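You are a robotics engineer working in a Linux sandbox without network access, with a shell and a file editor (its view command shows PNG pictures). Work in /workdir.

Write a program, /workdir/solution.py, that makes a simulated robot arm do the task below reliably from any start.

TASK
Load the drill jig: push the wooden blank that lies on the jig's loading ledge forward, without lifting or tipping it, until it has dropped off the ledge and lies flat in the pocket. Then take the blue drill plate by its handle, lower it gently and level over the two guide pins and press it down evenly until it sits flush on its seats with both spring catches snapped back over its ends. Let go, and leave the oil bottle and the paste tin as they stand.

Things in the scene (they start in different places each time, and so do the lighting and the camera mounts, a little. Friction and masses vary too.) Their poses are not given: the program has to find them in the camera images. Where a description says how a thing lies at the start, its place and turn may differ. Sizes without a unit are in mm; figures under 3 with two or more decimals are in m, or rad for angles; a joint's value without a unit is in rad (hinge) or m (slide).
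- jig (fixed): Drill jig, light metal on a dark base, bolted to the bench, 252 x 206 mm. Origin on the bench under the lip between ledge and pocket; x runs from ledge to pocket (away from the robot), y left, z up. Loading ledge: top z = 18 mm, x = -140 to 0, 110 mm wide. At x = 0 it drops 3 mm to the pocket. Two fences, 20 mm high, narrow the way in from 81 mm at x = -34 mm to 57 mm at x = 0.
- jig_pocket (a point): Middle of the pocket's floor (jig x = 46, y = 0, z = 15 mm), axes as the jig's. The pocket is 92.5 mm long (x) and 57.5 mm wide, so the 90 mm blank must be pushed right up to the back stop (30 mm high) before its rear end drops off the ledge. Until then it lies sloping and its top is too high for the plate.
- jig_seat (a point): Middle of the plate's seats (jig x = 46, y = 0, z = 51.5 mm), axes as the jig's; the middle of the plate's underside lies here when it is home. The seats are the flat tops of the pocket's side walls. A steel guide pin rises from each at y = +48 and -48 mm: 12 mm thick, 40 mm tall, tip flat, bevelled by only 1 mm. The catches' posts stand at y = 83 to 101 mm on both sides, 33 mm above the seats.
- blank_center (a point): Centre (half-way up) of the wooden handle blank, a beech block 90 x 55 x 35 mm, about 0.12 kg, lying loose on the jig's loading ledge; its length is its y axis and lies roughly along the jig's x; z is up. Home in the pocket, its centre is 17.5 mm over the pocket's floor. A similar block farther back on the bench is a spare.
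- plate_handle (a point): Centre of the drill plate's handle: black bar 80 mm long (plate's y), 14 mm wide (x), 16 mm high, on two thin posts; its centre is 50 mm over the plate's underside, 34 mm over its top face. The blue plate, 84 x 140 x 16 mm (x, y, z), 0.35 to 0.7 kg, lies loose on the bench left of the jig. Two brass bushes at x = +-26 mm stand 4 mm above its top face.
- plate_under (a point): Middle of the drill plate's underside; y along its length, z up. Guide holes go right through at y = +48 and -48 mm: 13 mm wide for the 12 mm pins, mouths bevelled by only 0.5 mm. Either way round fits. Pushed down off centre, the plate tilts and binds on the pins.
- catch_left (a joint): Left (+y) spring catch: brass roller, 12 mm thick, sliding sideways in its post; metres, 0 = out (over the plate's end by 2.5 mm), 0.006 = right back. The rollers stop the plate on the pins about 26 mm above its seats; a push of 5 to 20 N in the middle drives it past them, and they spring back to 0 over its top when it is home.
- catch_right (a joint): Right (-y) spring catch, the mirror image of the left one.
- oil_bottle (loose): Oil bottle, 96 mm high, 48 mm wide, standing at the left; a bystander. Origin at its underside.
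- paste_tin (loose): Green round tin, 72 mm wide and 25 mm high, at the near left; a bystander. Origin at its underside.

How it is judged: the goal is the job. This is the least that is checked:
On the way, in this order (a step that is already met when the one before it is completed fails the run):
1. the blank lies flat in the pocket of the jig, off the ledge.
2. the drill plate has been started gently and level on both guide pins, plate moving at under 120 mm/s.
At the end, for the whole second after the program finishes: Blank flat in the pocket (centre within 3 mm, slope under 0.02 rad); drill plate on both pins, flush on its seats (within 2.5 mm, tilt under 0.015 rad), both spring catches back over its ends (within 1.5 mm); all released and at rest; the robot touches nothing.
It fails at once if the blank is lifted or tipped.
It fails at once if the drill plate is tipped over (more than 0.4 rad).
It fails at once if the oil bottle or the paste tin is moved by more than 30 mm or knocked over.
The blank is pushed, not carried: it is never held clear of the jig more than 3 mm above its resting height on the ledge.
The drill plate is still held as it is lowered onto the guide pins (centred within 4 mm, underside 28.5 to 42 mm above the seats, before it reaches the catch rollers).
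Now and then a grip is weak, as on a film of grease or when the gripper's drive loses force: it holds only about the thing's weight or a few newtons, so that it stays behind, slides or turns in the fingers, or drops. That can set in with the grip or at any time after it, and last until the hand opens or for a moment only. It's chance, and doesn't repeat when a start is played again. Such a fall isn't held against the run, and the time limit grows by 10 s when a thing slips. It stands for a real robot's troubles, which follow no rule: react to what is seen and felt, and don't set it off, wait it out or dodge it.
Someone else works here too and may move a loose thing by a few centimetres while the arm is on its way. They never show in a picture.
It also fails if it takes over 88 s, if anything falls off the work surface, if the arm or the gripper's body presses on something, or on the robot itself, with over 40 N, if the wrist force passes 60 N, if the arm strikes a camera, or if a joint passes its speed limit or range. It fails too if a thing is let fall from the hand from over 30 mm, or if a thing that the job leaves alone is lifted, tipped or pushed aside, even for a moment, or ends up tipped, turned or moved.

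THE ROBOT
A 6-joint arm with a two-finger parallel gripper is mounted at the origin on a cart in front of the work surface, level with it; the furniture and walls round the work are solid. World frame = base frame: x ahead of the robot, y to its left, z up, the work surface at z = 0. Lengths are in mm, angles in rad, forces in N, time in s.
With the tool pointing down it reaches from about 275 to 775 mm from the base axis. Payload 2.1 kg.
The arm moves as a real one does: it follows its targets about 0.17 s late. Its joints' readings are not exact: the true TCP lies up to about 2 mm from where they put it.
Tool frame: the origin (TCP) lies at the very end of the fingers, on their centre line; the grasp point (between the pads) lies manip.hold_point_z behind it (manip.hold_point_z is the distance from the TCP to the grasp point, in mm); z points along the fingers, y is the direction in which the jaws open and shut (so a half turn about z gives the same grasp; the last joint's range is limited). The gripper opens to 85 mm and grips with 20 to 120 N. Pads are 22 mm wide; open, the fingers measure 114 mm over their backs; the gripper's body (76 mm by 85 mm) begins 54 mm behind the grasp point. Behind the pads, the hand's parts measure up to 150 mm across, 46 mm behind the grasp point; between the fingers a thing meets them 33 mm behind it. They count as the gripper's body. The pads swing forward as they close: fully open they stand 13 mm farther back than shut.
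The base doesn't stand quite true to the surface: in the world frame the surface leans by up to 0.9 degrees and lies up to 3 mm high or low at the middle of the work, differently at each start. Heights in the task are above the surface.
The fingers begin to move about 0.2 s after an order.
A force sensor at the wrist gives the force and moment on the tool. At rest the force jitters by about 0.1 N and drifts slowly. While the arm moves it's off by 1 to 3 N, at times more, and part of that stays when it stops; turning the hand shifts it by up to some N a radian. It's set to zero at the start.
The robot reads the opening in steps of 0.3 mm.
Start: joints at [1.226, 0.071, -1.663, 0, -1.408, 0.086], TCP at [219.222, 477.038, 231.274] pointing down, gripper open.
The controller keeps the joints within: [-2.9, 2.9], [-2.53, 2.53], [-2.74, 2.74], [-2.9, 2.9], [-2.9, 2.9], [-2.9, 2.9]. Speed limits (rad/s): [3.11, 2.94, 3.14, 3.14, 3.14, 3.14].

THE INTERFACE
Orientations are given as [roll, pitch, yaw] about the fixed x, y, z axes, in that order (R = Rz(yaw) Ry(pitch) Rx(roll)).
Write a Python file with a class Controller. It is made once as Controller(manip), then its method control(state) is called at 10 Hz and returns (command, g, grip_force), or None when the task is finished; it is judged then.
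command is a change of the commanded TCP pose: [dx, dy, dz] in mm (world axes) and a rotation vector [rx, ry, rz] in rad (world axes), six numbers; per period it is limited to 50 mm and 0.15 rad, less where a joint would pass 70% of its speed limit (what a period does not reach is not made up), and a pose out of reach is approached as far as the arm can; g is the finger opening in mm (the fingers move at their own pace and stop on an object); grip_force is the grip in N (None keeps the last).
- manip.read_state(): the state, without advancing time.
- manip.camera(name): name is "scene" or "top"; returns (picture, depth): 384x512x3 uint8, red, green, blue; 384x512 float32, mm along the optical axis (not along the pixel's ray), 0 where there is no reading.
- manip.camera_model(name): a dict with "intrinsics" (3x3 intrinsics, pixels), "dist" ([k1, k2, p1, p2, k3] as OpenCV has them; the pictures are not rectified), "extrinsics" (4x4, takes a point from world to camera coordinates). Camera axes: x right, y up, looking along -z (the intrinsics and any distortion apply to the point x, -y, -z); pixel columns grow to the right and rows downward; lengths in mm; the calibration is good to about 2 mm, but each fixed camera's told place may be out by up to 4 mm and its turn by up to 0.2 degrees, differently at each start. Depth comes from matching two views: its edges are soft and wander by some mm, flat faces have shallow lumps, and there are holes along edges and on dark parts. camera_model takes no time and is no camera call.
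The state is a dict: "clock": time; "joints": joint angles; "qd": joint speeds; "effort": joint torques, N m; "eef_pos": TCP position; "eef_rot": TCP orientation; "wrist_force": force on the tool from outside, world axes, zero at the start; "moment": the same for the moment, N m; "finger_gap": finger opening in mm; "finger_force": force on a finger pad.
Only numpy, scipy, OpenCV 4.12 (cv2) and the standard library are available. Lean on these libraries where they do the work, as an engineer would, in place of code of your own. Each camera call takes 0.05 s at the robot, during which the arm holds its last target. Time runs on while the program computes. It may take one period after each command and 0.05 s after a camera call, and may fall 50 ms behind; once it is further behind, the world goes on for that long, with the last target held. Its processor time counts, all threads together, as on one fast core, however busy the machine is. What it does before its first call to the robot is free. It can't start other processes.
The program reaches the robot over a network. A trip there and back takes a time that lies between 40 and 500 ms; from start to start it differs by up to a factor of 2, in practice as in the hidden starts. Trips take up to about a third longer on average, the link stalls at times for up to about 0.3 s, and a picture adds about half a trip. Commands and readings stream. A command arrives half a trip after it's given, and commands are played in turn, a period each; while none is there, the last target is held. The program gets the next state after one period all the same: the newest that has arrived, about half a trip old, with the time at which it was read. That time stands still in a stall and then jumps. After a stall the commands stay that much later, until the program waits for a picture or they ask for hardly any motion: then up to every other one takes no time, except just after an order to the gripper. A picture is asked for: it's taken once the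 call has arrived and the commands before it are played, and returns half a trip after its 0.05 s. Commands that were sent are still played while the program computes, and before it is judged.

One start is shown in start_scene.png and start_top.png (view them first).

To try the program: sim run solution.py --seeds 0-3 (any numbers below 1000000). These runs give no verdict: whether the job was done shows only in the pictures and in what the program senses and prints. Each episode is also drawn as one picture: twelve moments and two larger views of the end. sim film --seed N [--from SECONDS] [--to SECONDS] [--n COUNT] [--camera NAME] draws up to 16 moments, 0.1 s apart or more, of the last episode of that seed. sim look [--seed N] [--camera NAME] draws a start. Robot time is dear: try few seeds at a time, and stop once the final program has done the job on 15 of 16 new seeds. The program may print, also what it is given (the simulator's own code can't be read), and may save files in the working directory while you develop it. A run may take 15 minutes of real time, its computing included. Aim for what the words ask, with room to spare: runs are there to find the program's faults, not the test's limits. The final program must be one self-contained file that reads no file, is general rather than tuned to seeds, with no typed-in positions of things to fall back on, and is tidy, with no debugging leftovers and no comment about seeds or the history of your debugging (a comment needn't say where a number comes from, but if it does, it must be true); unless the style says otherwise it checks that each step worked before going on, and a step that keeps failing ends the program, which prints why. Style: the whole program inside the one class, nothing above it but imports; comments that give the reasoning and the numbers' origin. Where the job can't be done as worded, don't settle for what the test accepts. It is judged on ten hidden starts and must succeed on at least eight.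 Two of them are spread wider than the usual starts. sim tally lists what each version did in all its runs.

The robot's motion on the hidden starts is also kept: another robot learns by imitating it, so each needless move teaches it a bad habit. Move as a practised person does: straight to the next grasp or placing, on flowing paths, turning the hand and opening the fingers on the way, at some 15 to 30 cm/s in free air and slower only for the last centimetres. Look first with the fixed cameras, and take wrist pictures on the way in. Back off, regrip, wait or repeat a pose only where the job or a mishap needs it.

View /workdir/start_scene.png

View /workdir/start_top.png

```bash
cd /workdir; ls -la; sim --help; sim run --help; sim look --help; sim film --help; nproc; python3 -V
```

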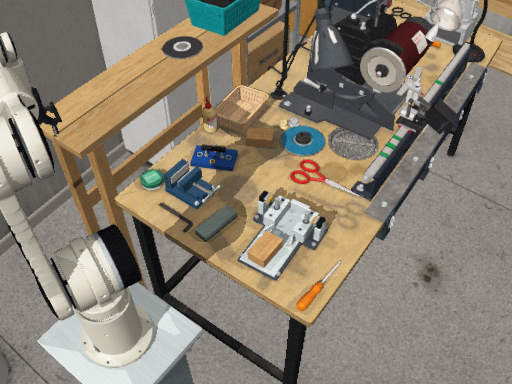

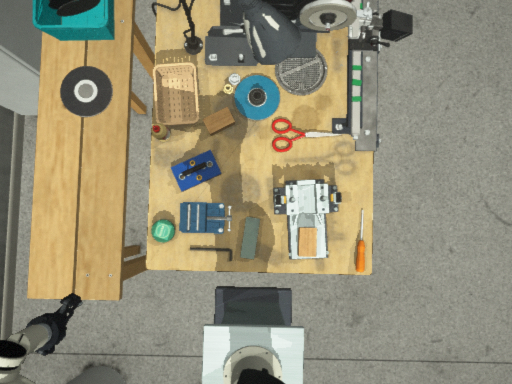

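```text
total 696
drwxr-xr-x  3 agent agent   4096 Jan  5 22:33 .
drwxr-xr-x 23 root  root    4096 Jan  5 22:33 ..
drwxr-xr-x  2 agent agent   4096 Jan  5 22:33 pics
-rw-r--r--  1 agent agent 370644 Jan  1  1970 start_scene.png
-rw-r--r--  1 agent agent 326161 Jan  1  1970 start_top.png
usage: sim [-h] {run,look,film,tally} ...

positional arguments:
  {run,look,film,tally}

options:
  -h, --help            show this help message and exit
usage: sim run [-h] [--seeds SEEDS] [--film] program

positional arguments:
  program

options:
  -h, --help     show this help message and exit
  --seeds SEEDS
  --film
usage: sim look [-h] [--seed SEED] [--camera CAMERA]

options:
  -h, --help       show this help message and exit
  --seed SEED
  --camera CAMERA
usage: sim film [-h] [--seed SEED] [--from START] [--to STOP] [--n N]
                [--camera CAMERA]

options:
  -h, --help       show this help message and exit
  --seed SEED
  --from START
  --to STOP
  --n N
  --camera CAMERA
4
Python 3.13.15
```

```bash
cd /workdir; mkdir -p data; cat > cap.py <<'E'
import numpy as np, pickle, time, os
class Controller:
    def __init__(s, m):
        s.m=m
    def control(s, st):
        m=s.m
        d={'st':st,'hp':m.hold_point_z}
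        for c in('top','scene'):
            d[c+'_m']=m.camera_model(c)
            d[c]=[m.camera(c) for i in range(3)]
        print(st, m.hold_point_z, m.read_state()['clock'], [a for a in dir(m) if a[0]!='_'])
        print(d['top_m'],d['scene_m'])
        n='/workdir/data/c_%d.pkl'%int(abs(d['top_m']['extrinsics'][0][3])*1000)
        print(n)
        pickle.dump(d,open(n,'wb'))
        return None
E
time sim run cap.py --seeds 0-5; ls data pics
```

```text
seed 0: ran (2.53 s)
  peaks (forces smoothed over 0.04 s; joint_speed as a share of its limit): {'wrist_N': 0.03, 'joint_speed': 0.0}
  printed:
    {'clock': 0.0, 'joints': array([ 1.22649499e+00,  7.09485621e-02, -1.66332536e+00,  7.27755639e-05,
           -1.40770620e+00,  8.64848646e-02]), 'qd': array([ 0.00040099, -0.00020341, -0.00040536, -0.00013898, -0.00082228,
           -0.00015573]), 'effort': array([ 3.65682060e-03, -2.42890615e+01,  2.39531648e+01, -8.51669616e-01,
           -2.06834305e-02,  2.26109732e-02]), 'eef_pos': array([219.19139005, 477.01314702, 231.07524015]), 'eef_rot': array([-3.14155458e+00,  3.92215818e-04,  1.13999830e+00]), 'wrist_force': array([0., 0., 0.]), 'moment': array([-4.39764178e-05, -6.18762248e-04,  3.74295719e-04]), 'finger_force': 0.0, 'finger_gap': 85.425} 18.700000000000003 1.1833 ['Unreachable', 'camera', 'camera_model', 'hold_point_z', 'read_state']
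    {'intrinsics': array([[436.65279025,   0.        , 260.40531361],
           [  0.        , 436.65279025, 194.48434029],
           [  0.        ,   0.        ,   1.        ]]), 'dist': array([-0.00089217,  0.        ,  0.        ,  0.        ,  0.        ]), 'extrinsics': array([[ 4.10546966e-03, -9.99969805e-01, -6.59804151e-03,
             1.18294703e+01],
           [ 9.97800906e-01,  3.65988520e-03,  6.61812523e-02,
            -5.84904830e+02],
           [-6.61551059e-02, -6.85523692e-03,  9.97785803e-01,
            -1.35109719e+03],
           [ 0.00000000e+00,  0.00000000e+00,  0.00000000e+00,
             1.00000000e+00]])} {'intrinsics': array([[514.96869565,   0.        , 244.36016422],
           [  0.        , 514.96869565, 185.71242315],
           [  0.        ,   0.        ,   1.        ]]), 'dist': array([-0.21172255,  0.        ,  0.        ,  0.        ,  0.        ]), 'extrinsics': array([[ 5.83695179e-01, -8.11445166e-01, -2.92690995e-02,
            -3.34121487e+02],
           [ 6.10259627e-01,  4.14628211e-01,  6.75030840e-01,
            -3.80758284e+02],
           [-5.35614717e-01, -4.11873997e-01,  7.37208712e-01,
            -1.24561471e+03],
           [ 0.00000000e+00,  0.00000000e+00,  0.00000000e+00,
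             1.00000000e+00]])}
    /workdir/data/c_11829.pkl
seed 1: ran (2.33 s)
  peaks (forces smoothed over 0.04 s; joint_speed as a share of its limit): {'wrist_N': 0.03, 'joint_speed': 0.0}
  printed:
    {'clock': 0.0, 'joints': array([ 1.22650756e+00,  7.09492331e-02, -1.66374563e+00,  6.81243447e-05,
           -1.40770826e+00,  8.65035270e-02]), 'qd': array([-0.00012089,  0.00030867, -0.00037748,  0.00010815,  0.0011118 ,
            0.00060682]), 'effort': array([ -0.25124969, -23.93817008,  21.44765463,  -0.86390038,
             0.07079323,   0.0526043 ]), 'eef_pos': array([219.12902858, 476.85431489, 230.86569034]), 'eef_rot': array([3.14158959e+00, 8.13249968e-04, 1.13999294e+00]), 'wrist_force': array([0., 0., 0.]), 'moment': array([0.00717181, 0.00478093, 0.00270242]), 'finger_force': 0.0, 'finger_gap': 85.425} 18.700000000000003 0.9833 ['Unreachable', 'camera', 'camera_model', 'hold_point_z', 'read_state']
    {'intrinsics': array([[436.65279025,   0.        , 260.40531361],
           [  0.        , 436.65279025, 194.48434029],
           [  0.        ,   0.        ,   1.        ]]), 'dist': array([-0.00089217,  0.        ,  0.        ,  0.        ,  0.        ]), 'extrinsics': array([[-1.92822435e-02, -9.99780819e-01,  8.15526668e-03,
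             4.60113518e+00],
           [ 9.99386174e-01, -1.90347324e-02,  2.94101013e-02,
            -5.53450068e+02],
           [-2.92484218e-02,  8.71735350e-03,  9.99534160e-01,
            -1.36629185e+03],
           [ 0.00000000e+00,  0.00000000e+00,  0.00000000e+00,
             1.00000000e+00]])} {'intrinsics': array([[514.96869565,   0.        , 244.36016422],
           [  0.        , 514.96869565, 185.71242315],
           [  0.        ,   0.        ,   1.        ]]), 'dist': array([-0.21172255,  0.        ,  0.        ,  0.        ,  0.        ]), 'extrinsics': array([[ 5.95869445e-01, -8.03021626e-01, -9.79147838e-03,
            -3.43215799e+02],
           [ 5.99485576e-01,  4.36659738e-01,  6.70779634e-01,
            -4.06226921e+02],
           [-5.34375008e-01, -4.05566938e-01,  7.41592078e-01,
            -1.23170443e+03],
           [ 0.00000000e+00,  0.00000000e+00,  0.00000000e+00,
             1.00000000e+00]])}
    /workdir/data/c_4601.pkl
seed 2: ran (2.53 s)
  peaks (forces smoothed over 0.04 s; joint_speed as a share of its limit): {'wrist_N': 0.03, 'joint_speed': 0.0}
  printed:
    {'clock': 0.0, 'joints': array([ 1.22651025e+00,  7.09566169e-02, -1.66333086e+00,  7.13694329e-05,
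           -1.40771057e+00,  8.65091962e-02]), 'qd': array([-0.00015593, -0.0002698 ,  0.00081611,  0.00012456,  0.00078469,
           -0.00020866]), 'effort': array([ 6.89723761e-02, -2.45089610e+01,  2.39331756e+01, -8.47899690e-01,
           -2.14735949e-02, -4.07265753e-02]), 'eef_pos': array([219.18314015, 477.01246527, 231.06835834]), 'eef_rot': array([-3.14155753e+00,  4.09967628e-04,  1.13998946e+00]), 'wrist_force': array([0., 0., 0.]), 'moment': array([-0.0001101 ,  0.00104191,  0.0007857 ]), 'finger_force': 0.0, 'finger_gap': 85.425} 18.700000000000003 1.1833 ['Unreachable', 'camera', 'camera_model', 'hold_point_z', 'read_state']
    {'intrinsics': array([[436.65279025,   0.        , 260.40531361],
           [  0.        , 436.65279025, 194.48434029],
           [  0.        ,   0.        ,   1.        ]]), 'dist': array([-0.00089217,  0.        ,  0.        ,  0.        ,  0.        ]), 'extrinsics': array([[-2.90764001e-02, -9.99469673e-01, -1.46607105e-02,
             1.81266360e+01],
           [ 9.97426842e-01, -2.99722662e-02,  6.51257085e-02,
            -5.67771901e+02],
           [-6.55305853e-02, -1.27293650e-02,  9.97769365e-01,
            -1.37273958e+03],
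           [ 0.00000000e+00,  0.00000000e+00,  0.00000000e+00,
             1.00000000e+00]])} {'intrinsics': array([[514.96869565,   0.        , 244.36016422],
           [  0.        , 514.96869565, 185.71242315],
           [  0.        ,   0.        ,   1.        ]]), 'dist': array([-0.21172255,  0.        ,  0.        ,  0.        ,  0.        ]), 'extrinsics': array([[ 5.99881031e-01, -8.00076325e-01, -4.54115612e-03,
            -3.50969194e+02],
           [ 5.89482496e-01,  4.38130146e-01,  6.78640082e-01,
            -3.71389491e+02],
           [-5.40974246e-01, -4.09780245e-01,  7.34456953e-01,
            -1.25085245e+03],
           [ 0.00000000e+00,  0.00000000e+00,  0.00000000e+00,
             1.00000000e+00]])}
    /workdir/data/c_18126.pkl
seed 3: ran (2.35 s)
  peaks (forces smoothed over 0.04 s; joint_speed as a share of its limit): {'wrist_N': 0.02, 'joint_speed': 0.0}
  printed:
    {'clock': 0.0, 'joints': array([ 1.22649669e+00,  7.06301162e-02, -1.66374772e+00,  6.71901930e-05,
           -1.40769421e+00,  8.64998315e-02]), 'qd': array([-3.64293058e-04, -8.64715708e-05,  1.69573743e-04,  4.87709339e-04,
           -1.37548493e-03, -4.93586050e-04]), 'effort': array([ 3.43699880e-01, -2.82412342e+01,  2.13293598e+01, -7.53853861e-01,
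            8.79173937e-03, -8.05129399e-03]), 'eef_pos': array([219.14221523, 476.87336604, 231.03154358]), 'eef_rot': array([-3.14156802e+00,  4.83326301e-04,  1.13998594e+00]), 'wrist_force': array([0., 0., 0.]), 'moment': array([-0.00564596,  0.00088431,  0.00430406]), 'finger_force': 0.0, 'finger_gap': 85.425} 18.700000000000003 1.0 ['Unreachable', 'camera', 'camera_model', 'hold_point_z', 'read_state']
    {'intrinsics': array([[436.65279025,   0.        , 260.40531361],
           [  0.        , 436.65279025, 194.48434029],
           [  0.        ,   0.        ,   1.        ]]), 'dist': array([-0.00089217,  0.        ,  0.        ,  0.        ,  0.        ]), 'extrinsics': array([[-1.24964591e-02, -9.99883815e-01, -8.72902178e-03,
             9.82604748e+00],
           [ 9.97843919e-01, -1.30325216e-02,  6.43246913e-02,
            -5.64319186e+02],
           [-6.44309789e-02, -7.90637042e-03,  9.97890845e-01,
            -1.36600938e+03],
           [ 0.00000000e+00,  0.00000000e+00,  0.00000000e+00,
             1.00000000e+00]])} {'intrinsics': array([[514.96869565,   0.        , 244.36016422],
           [  0.        , 514.96869565, 185.71242315],
           [  0.        ,   0.        ,   1.        ]]), 'dist': array([-0.21172255,  0.        ,  0.        ,  0.        ,  0.        ]), 'extrinsics': array([[ 6.25518430e-01, -7.79825301e-01,  2.44784322e-02,
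            -3.47944902e+02],
           [ 5.56747888e-01,  4.68122248e-01,  6.86216693e-01,
            -3.72376261e+02],
           [-5.46588038e-01, -4.15612873e-01,  7.26985183e-01,
            -1.23978563e+03],
           [ 0.00000000e+00,  0.00000000e+00,  0.00000000e+00,
             1.00000000e+00]])}
    /workdir/data/c_9826.pkl
seed 4: ran (2.36 s)
  peaks (forces smoothed over 0.04 s; joint_speed as a share of its limit): {'wrist_N': 0.03, 'joint_speed': 0.0}
  printed:
    {'clock': 0.0, 'joints': array([ 1.22650716e+00,  7.09495927e-02, -1.66333246e+00,  7.82527908e-05,
           -1.40770682e+00,  8.64993119e-02]), 'qd': array([-2.56544098e-04,  7.37961634e-05, -2.42542519e-04, -1.08079766e-04,
           -4.95446732e-04,  3.23720025e-05]), 'effort': array([ -0.18127734, -24.01962595,  24.01463478,  -0.84199321,
            -0.03392559,  -0.03084145]), 'eef_pos': array([219.18286259, 477.01340139, 231.07087108]), 'eef_rot': array([-3.14154996e+00,  4.01404887e-04,  1.13999513e+00]), 'wrist_force': array([0., 0., 0.]), 'moment': array([ 0.00100155, -0.00187323,  0.00876581]), 'finger_force': 0.0, 'finger_gap': 85.425} 18.700000000000003 1.0167 ['Unreachable', 'camera', 'camera_model', 'hold_point_z', 'read_state']
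    {'intrinsics': array([[436.65279025,   0.        , 260.40531361],
           [  0.        , 436.65279025, 194.48434029],
           [  0.        ,   0.        ,   1.        ]]), 'dist': array([-0.00089217,  0.        ,  0.        ,  0.        ,  0.        ]), 'extrinsics': array([[-3.15385207e-02, -9.99456733e-01,  9.56875074e-03,
             9.84548561e+00],
           [ 9.97718437e-01, -3.09090269e-02,  6.00212633e-02,
            -5.91602373e+02],
           [-5.96928949e-02,  1.14399009e-02,  9.98151235e-01,
            -1.34931390e+03],
           [ 0.00000000e+00,  0.00000000e+00,  0.00000000e+00,
             1.00000000e+00]])} {'intrinsics': array([[514.96869565,   0.        , 244.36016422],
           [  0.        , 514.96869565, 185.71242315],
           [  0.        ,   0.        ,   1.        ]]), 'dist': array([-0.21172255,  0.        ,  0.        ,  0.        ,  0.        ]), 'extrinsics': array([[ 5.93976561e-01, -8.04482342e-01,  7.68132771e-05,
            -3.47403968e+02],
           [ 6.07337614e-01,  4.48480543e-01,  6.55748599e-01,
            -3.91243329e+02],
           [-5.27572618e-01, -3.89452646e-01,  7.54979317e-01,
            -1.25462773e+03],
           [ 0.00000000e+00,  0.00000000e+00,  0.00000000e+00,
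             1.00000000e+00]])}
    /workdir/data/c_9845.pkl
seed 5: ran (2.31 s)
  peaks (forces smoothed over 0.04 s; joint_speed as a share of its limit): {'wrist_N': 0.05, 'joint_speed': 0.0}
  printed:
    {'clock': 0.0, 'joints': array([ 1.22650555e+00,  7.09497007e-02, -1.66333456e+00,  6.10977988e-05,
           -1.40769990e+00,  8.64904858e-02]), 'qd': array([ 0.00022969,  0.00086955, -0.00064282, -0.00056295,  0.00121674,
            0.00011064]), 'effort': array([-1.50330212e-02, -2.47001300e+01,  2.38555850e+01, -8.07390353e-01,
           -9.14523688e-02,  2.62577100e-02]), 'eef_pos': array([219.18929546, 477.01264104, 231.07067948]), 'eef_rot': array([-3.14156642e+00,  3.95251001e-04,  1.14000514e+00]), 'wrist_force': array([0., 0., 0.]), 'moment': array([-0.00843613, -0.00296708, -0.00071972]), 'finger_force': 0.0, 'finger_gap': 85.425} 18.700000000000003 0.975 ['Unreachable', 'camera', 'camera_model', 'hold_point_z', 'read_state']
    {'intrinsics': array([[436.65279025,   0.        , 260.40531361],
           [  0.        , 436.65279025, 194.48434029],
           [  0.        ,   0.        ,   1.        ]]), 'dist': array([-0.00089217,  0.        ,  0.        ,  0.        ,  0.        ]), 'extrinsics': array([[-1.85229497e-02, -9.99773932e-01, -1.04396461e-02,
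             9.17875547e+00],
           [ 9.97097678e-01, -1.92425352e-02,  7.36610144e-02,
            -5.74604090e+02],
           [-7.38452472e-02, -9.04492761e-03,  9.97228694e-01,
            -1.36858437e+03],
           [ 0.00000000e+00,  0.00000000e+00,  0.00000000e+00,
             1.00000000e+00]])} {'intrinsics': array([[514.96869565,   0.        , 244.36016422],
           [  0.        , 514.96869565, 185.71242315],
           [  0.        ,   0.        ,   1.        ]]), 'dist': array([-0.21172255,  0.        ,  0.        ,  0.        ,  0.        ]), 'extrinsics': array([[ 5.80474465e-01, -8.14030200e-01, -2.01054230e-02,
            -3.33541397e+02],
           [ 5.95581158e-01,  4.07604868e-01,  6.92200373e-01,
            -4.18118138e+02],
           [-5.55276940e-01, -4.13779052e-01,  7.21425267e-01,
            -1.21822615e+03],
           [ 0.00000000e+00,  0.00000000e+00,  0.00000000e+00,
             1.00000000e+00]])}
    /workdir/data/c_9178.pkl
6 run
data:
c_11829.pkl
c_18126.pkl
c_4601.pkl
c_9178.pkl
c_9826.pkl
c_9845.pkl

pics:

real	0m20.498s
user	0m0.032s
sys	0m0.000s
```

```bash
cd /workdir; cd data; i=0; for n in 11829 4601 18126 9826 9845 9178; do mv c_$n.pkl s$i.pkl; i=$((i+1)); done; cd ..
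cat > util.py <<'E'
import numpy as np, cv2, pickle
def load(i): return pickle.load(open(f'/workdir/data/s{i}.pkl','rb'))
def proj(m,P):
    E=m['extrinsics'];K=m['intrinsics']
    c=(P@E[:3,:3].T+E[:3,3])*[1,-1,-1]
    x=c[...,:2]/c[...,2:]
    r=(x**2).sum(-1,keepdims=True)
    x=x*(1+m['dist'][0]*r)
    return x*K[0,0]+K[:2,2]
def cloud(m,d):
    v,u=np.mgrid[:384,:512]
    x=cv2.undistortPoints(np.stack([u,v],-1).reshape(-1,1,2).astype(float),m['intrinsics'],m['dist']).reshape(384,512,2)
    c=np.dstack([x[...,0]*d,-x[...,1]*d,-d]);E=m['extrinsics']
    P=(c-E[:3,3])@E[:3,:3]; P[d==0]=np.nan
    return P
E
cat > v.py <<'E'
from util import *
ims=[];
for i in range(6):
    d=load(i); ims.append(cv2.resize(d['top'][0][0][70:290,130:390,::-1],None,fx=2.4,fy=2.4,interpolation=cv2.INTER_CUBIC))
cv2.imwrite('a.png',np.vstack([np.hstack(ims[:3]),np.hstack(ims[3:])]))
d=load(0)
rows=[]
for c,(r0,r1,c0,c1) in (('top',(140,280,160,360)),('scene',(140,280,160,360))):
    P=cloud(d[c+'_m'],d[c][0][1])
    h=cv2.applyColorMap(np.clip(np.nan_to_num(P[...,2],nan=-10)*2.4+24,0,255).astype('uint8'),cv2.COLORMAP_TURBO)
    rows.append(np.hstack([cv2.resize(x[r0:r1,c0:c1],None,fx=5,fy=5,interpolation=cv2.INTER_NEAREST) for x in (d[c][0][0][...,::-1],h)]))
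    print(np.std(d[c][0][0].astype(float)-d[c][1][0]),np.median(abs(d[c][0][1]-d[c][1][1])[r0:r1,c0:c1]))
cv2.imwrite('b.png',np.vstack(rows))
E
python3 v.py; sim look --seed 0 --camera foo; sim look --seed 0; ls pics
```

View /workdir/a.png

View /workdir/b.png

```text
2.477457155671335 3.19281
2.6956273013964944 4.080261
picture: /workdir/pics/look_2.png
look_2.png
refused: cameras: scene, top
```

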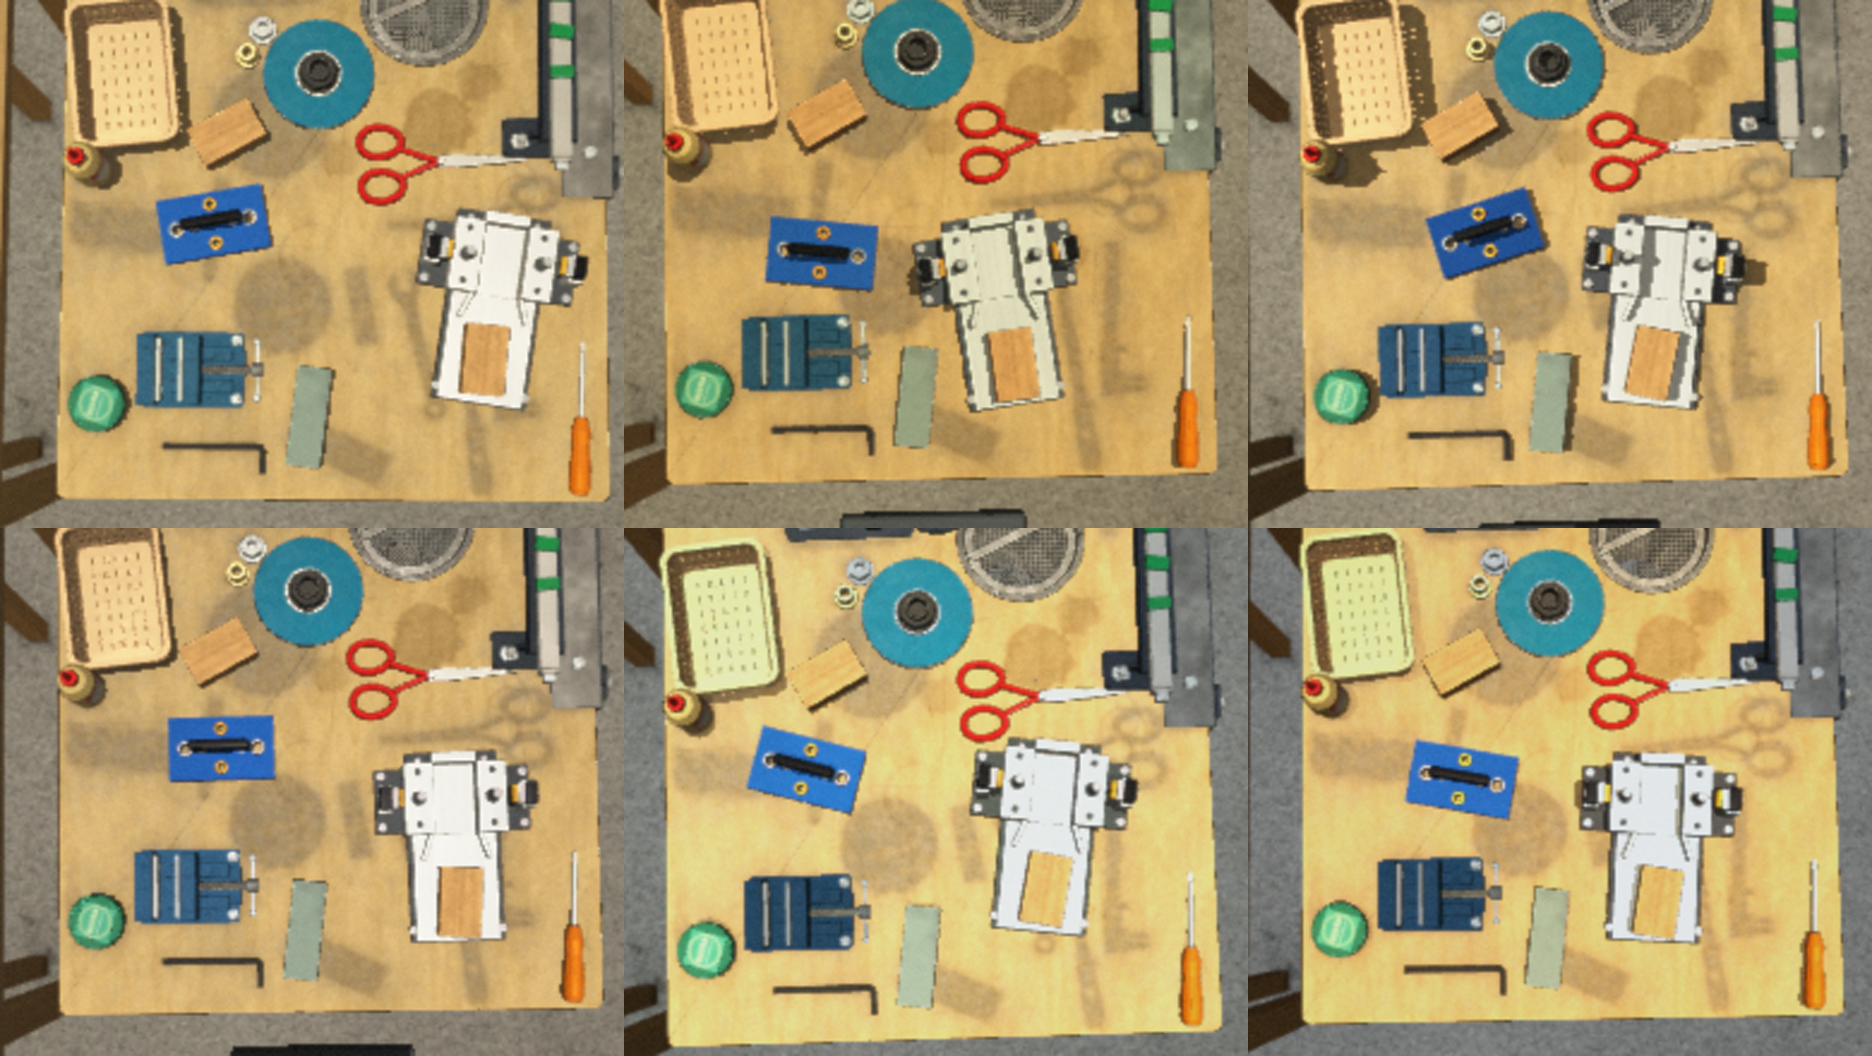

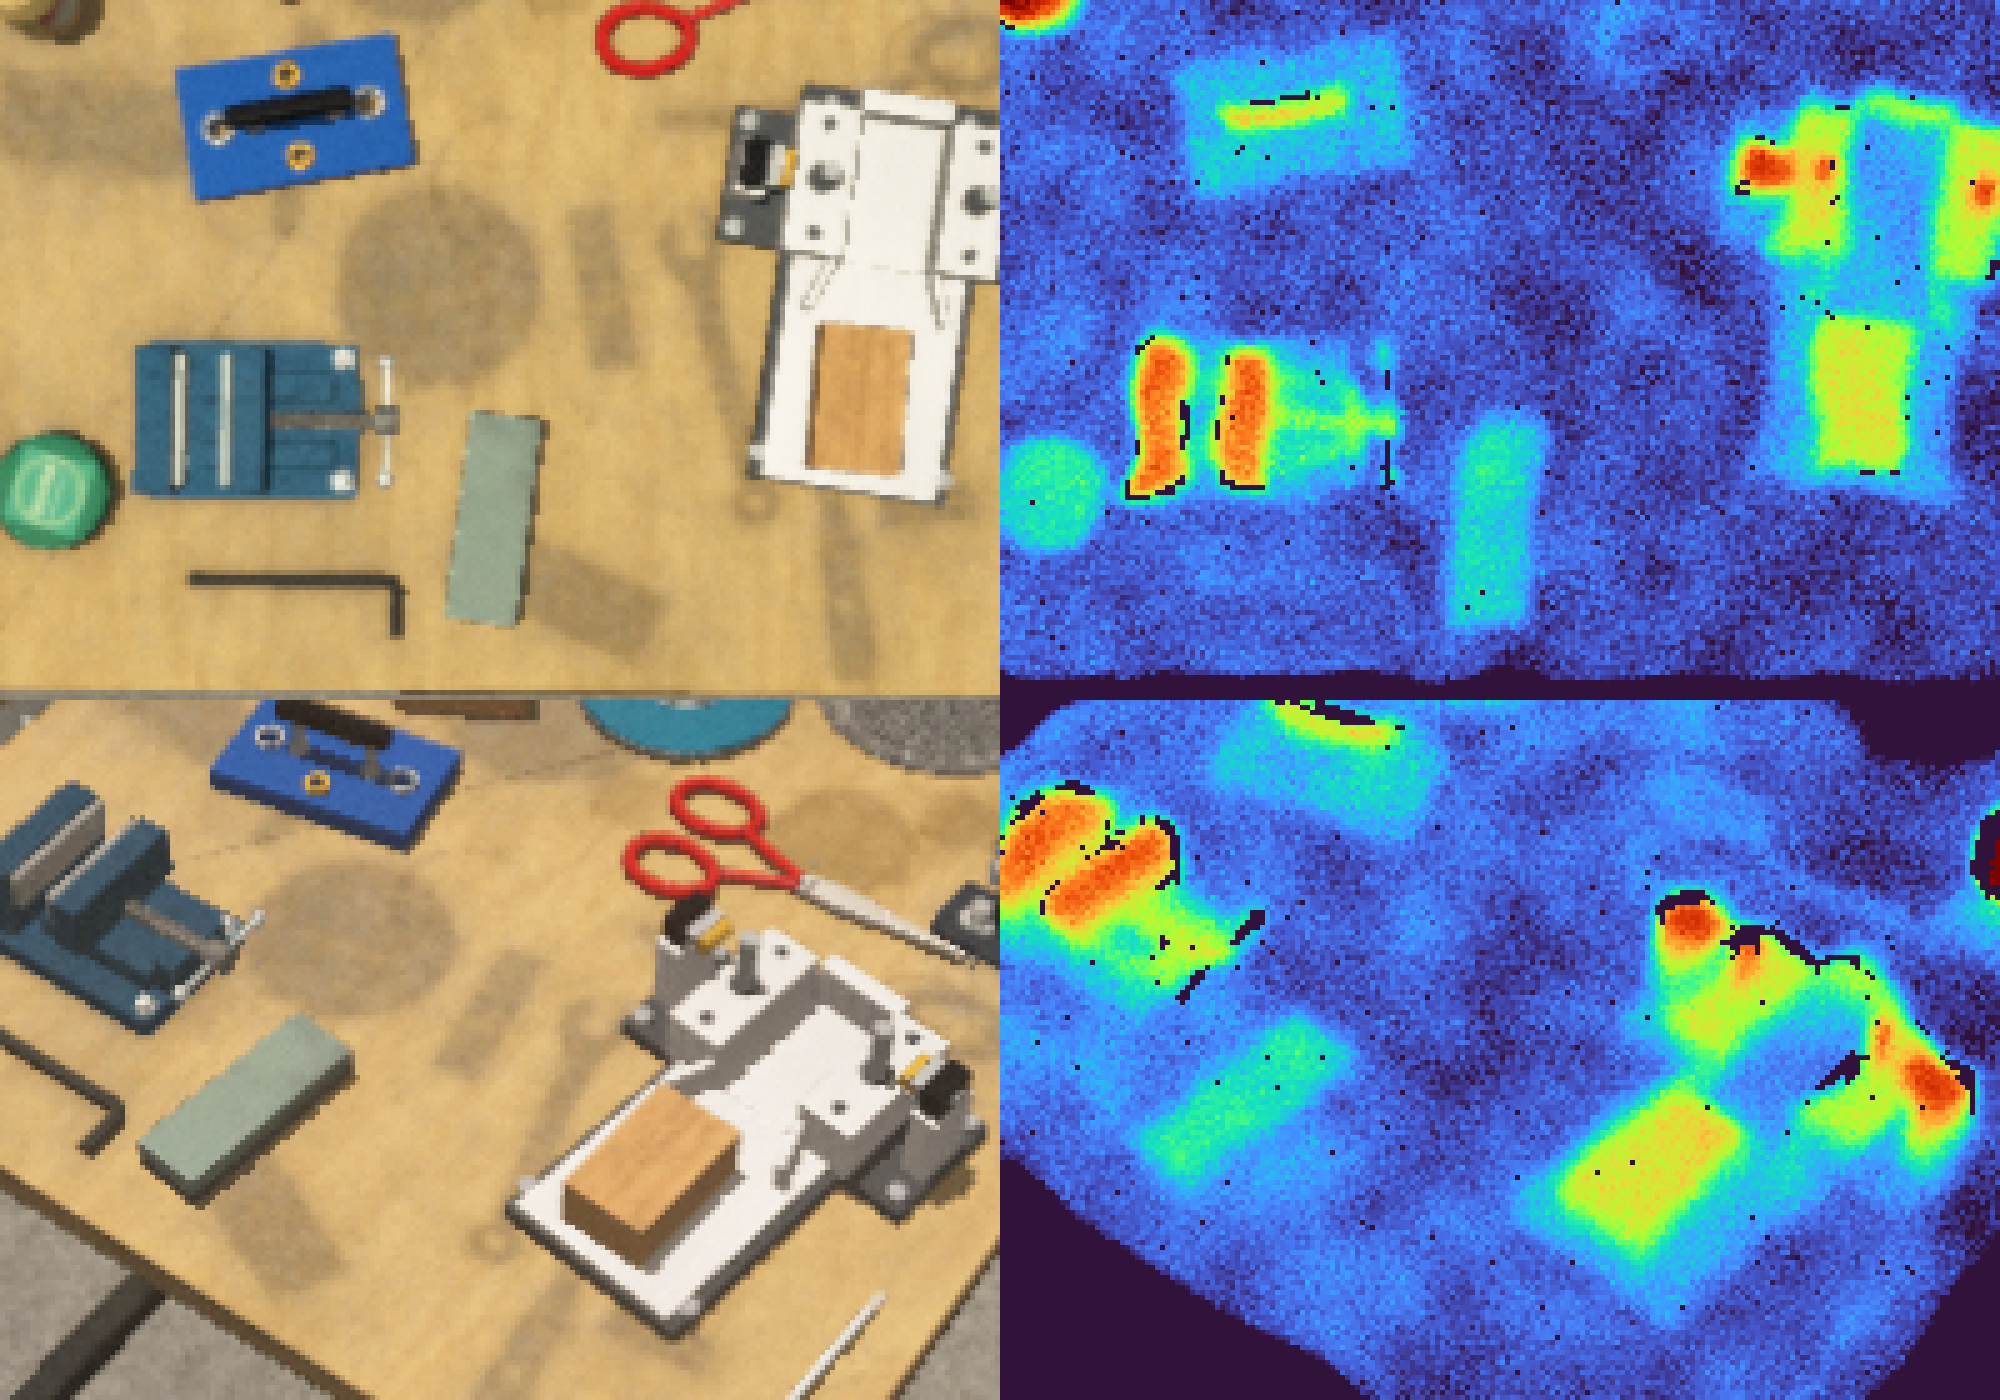

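```bash
cd /workdir; cat > v.py <<'E'
from util import *
rows=[]
for i in (1,3,5):
  d=load(i); row=[]
  for c in ('top','scene'):
    im=np.mean([x[0] for x in d[c]],0).astype('uint8')
    cen={1:(490,-90),3:(470,-160),5:(470,-120)}[i]
    u,v=proj(d[c+'_m'],np.array([*cen,30.])).astype(int)
    row.append(cv2.resize(im[v-52:v+48,u-50:u+50,::-1],None,fx=7,fy=7,interpolation=cv2.INTER_NEAREST))
  rows.append(np.vstack(row))
cv2.imwrite('b.png',np.hstack(rows))
for i in range(6):
  d=load(i)
  for c in ('top','scene'):
   for k in range(2):
    P=cloud(d[c+'_m'],d[c][k][1]).reshape(-1,3)
    P=P[(P[:,0]>330)&(P[:,0]<900)&(abs(P[:,1])<330)&(abs(P[:,2])<20)]
    A=np.c_[P[:,0]-550,P[:,1],np.ones(len(P))];w=np.ones(len(P),bool)
    for t in (10,8,6,6,6,6):
      p=np.linalg.lstsq(A[w],P[w,2],rcond=None)[0];w=abs(A@p-P[:,2])<t
    print(i,c,(p*[1e3,1e3,1]).round(1),np.linalg.inv(d[c+'_m']['extrinsics'])[:3,3].round())
print(cv2.imread('pics/look_2.png').shape)
E
python3 v.py
```

View /workdir/b.png

```text
0 top [2.5 8.9 0.1] [ 494.    5. 1387.]
0 top [2.5 9.4 0.1] [ 494.    5. 1387.]
0 scene [-0.4 12.5  3.5] [-240. -626. 1166.]
0 scene [-1.5 12.6  3.5] [-240. -626. 1166.]
1 top [-10.4   2.5  -0.4] [ 513.    6. 1382.]
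1 top [-11.    1.7  -0.3] [ 513.    6. 1382.]
1 scene [-7.7  5.2 -1. ] [-210. -598. 1183.]
1 scene [-8.9  5.1 -1.2] [-210. -598. 1183.]
2 top [ 7.5 13.4 -0.2] [ 477.  -16. 1407.]
2 top [ 8.3 14.  -0.4] [ 477.  -16. 1407.]
2 scene [ 7.7 17.4  2.7] [-247. -631. 1169.]
2 scene [ 9.3 17.4  3. ] [-247. -631. 1169.]
3 top [16.1  3.8 -1. ] [ 475.   -8. 1400.]
3 top [18.1  3.3 -1.3] [ 475.   -8. 1400.]
3 scene [22.4  2.9 -4.7] [-253. -612. 1165.]
3 scene [23.3  4.6 -5.1] [-253. -612. 1165.]
4 top [-8.5 -2.9  0.6] [ 510.    7. 1382.]
4 top [-8.  -2.3  0.6] [ 510.    7. 1382.]
4 scene [-4.7  0.1 -0.1] [-218. -593. 1204.]
4 scene [-4.5 -2.7 -0.1] [-218. -593. 1204.]
5 top [ 1.4 14.5  8.5] [ 472.  -14. 1407.]
5 top [ 1.9 14.8  8.3] [ 472.  -14. 1407.]
5 scene [ 4.5 10.8  7.1] [-234. -605. 1162.]
5 scene [ 5.8 11.4  6.7] [-234. -605. 1162.]
(384, 512, 3)
```

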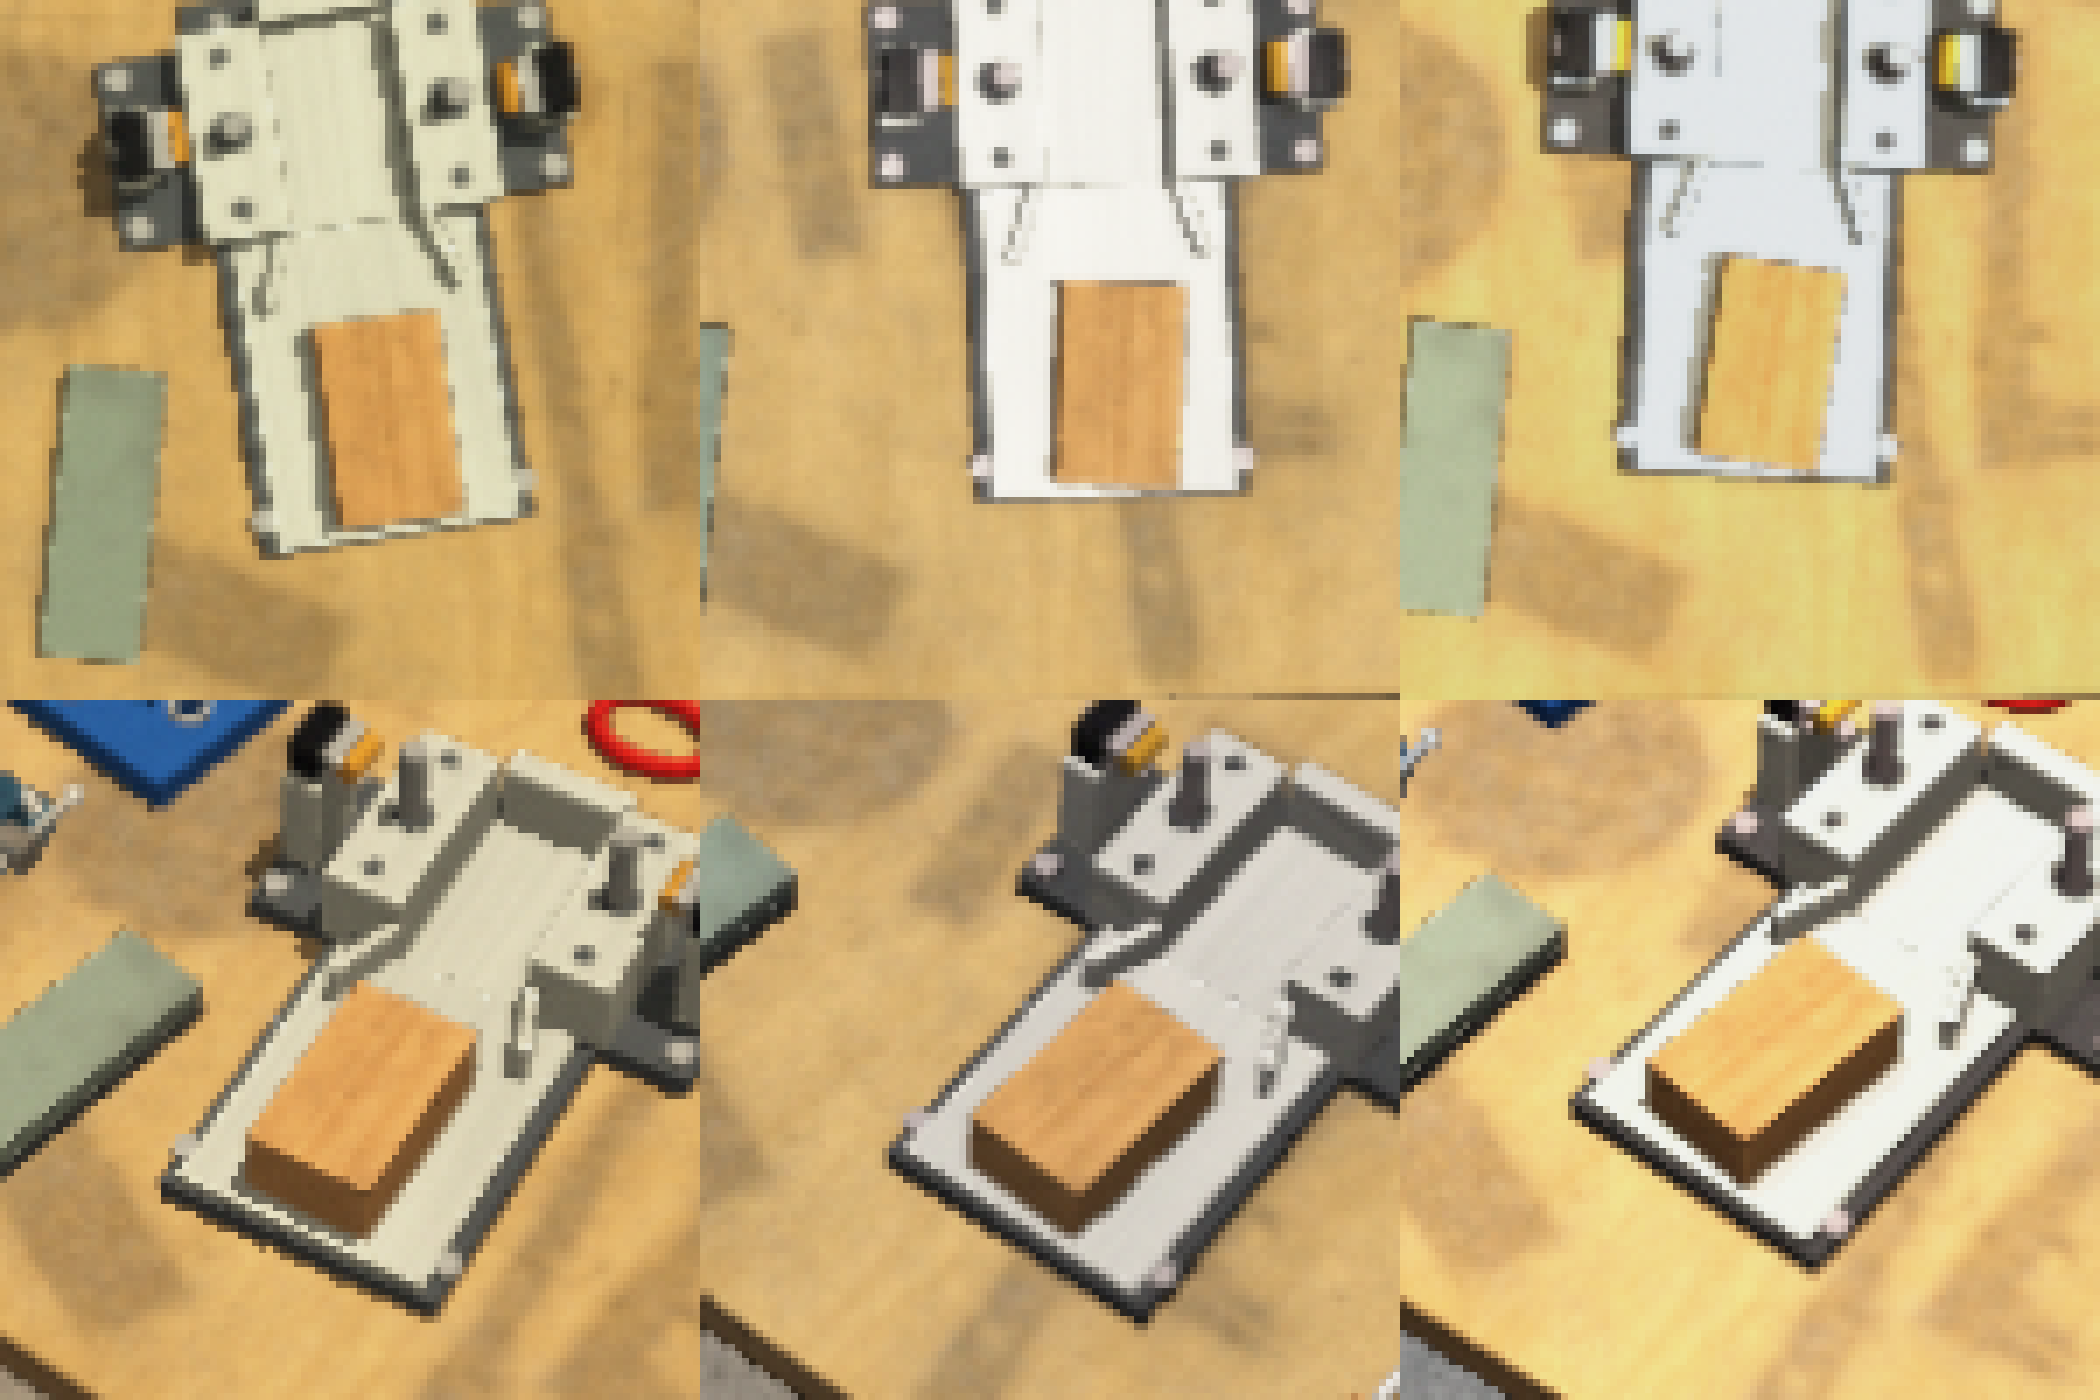

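```bash
cd /workdir; cat > v.py <<'E'
from util import *
from scipy.spatial.transform import Rotation as Ro
def ortho(m,im,x,y,yaw,z,res,n):
    a,b=np.mgrid[n:-n:-res,n:-n:-res]
    P=np.dstack([x+a*np.cos(yaw)-b*np.sin(yaw),y+a*np.sin(yaw)+b*np.cos(yaw),a*0+z])
    uv=proj(m,P).astype('f4');return cv2.remap(im,uv,None,cv2.INTER_CUBIC),a,b
from scipy.optimize import minimize
out={51.5:[],14:[],85:[]};ps=[]
for i,p0 in enumerate([(500,-250,-.12),(490,-95,.13),(490,-105,-.08),(480,-170,0),(490,-160,-.1),(480,-115,-.02)]):
    d=load(i);im=np.mean([x[0] for x in d['top']],0).astype('f4');m=d['top_m']
    p=np.array(p0)*[1,1,100]
    for sg in(4,1):
      g=cv2.GaussianBlur(im[...,2],(0,0),sg)
      def f(p):
        o,a,b=ortho(m,g,p[0],p[1],p[2]/100,18,2.,150);s=o[(a>-140)&(a<0)&(abs(b)<55)].sum()
        o,a,b=ortho(m,g,p[0],p[1],p[2]/100,51.5,2.,150);s+=o[(a>0)&(a<93)&(abs(b)<67)].sum()+o[(a>93)&(a<104)&(abs(b)<28)].sum()
        return -s
      p=minimize(f,p,method='Nelder-Mead',options=dict(initial_simplex=np.vstack([p,p+np.eye(3)*4*sg]))).x
    print(p);ps.append(p)
    for z in out: out[z].append(ortho(m,im,p[0],p[1],p[2]/100,z,.25,150)[0][100:,140:-140])
np.save('data/p.npy',ps)
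o=[]
for z in (51.5,14):
    a=np.clip(np.mean(out[z],0),0,255).astype('uint8')[...,::-1].copy()
    for x in range(-140,121,20):
        for y in range(-100,101,20): cv2.circle(a,(460-4*y,500-4*x),2,(0,0,255),-1)
    o.append(a)
cv2.imwrite('b.png',np.hstack(o))
E
python3 v.py
```

View /workdir/b.png

```text
[ 590.05013309 -221.04722181  -14.64665642]
[555.14628834 -88.19690989  13.34833131]
[ 565.33790203 -125.26127962  -12.66421318]
[ 554.56547616 -181.93777757    2.55366903]
[ 592.53963212 -152.70434649  -12.71639063]
[ 563.40524673 -128.71878367   -6.99869892]
```

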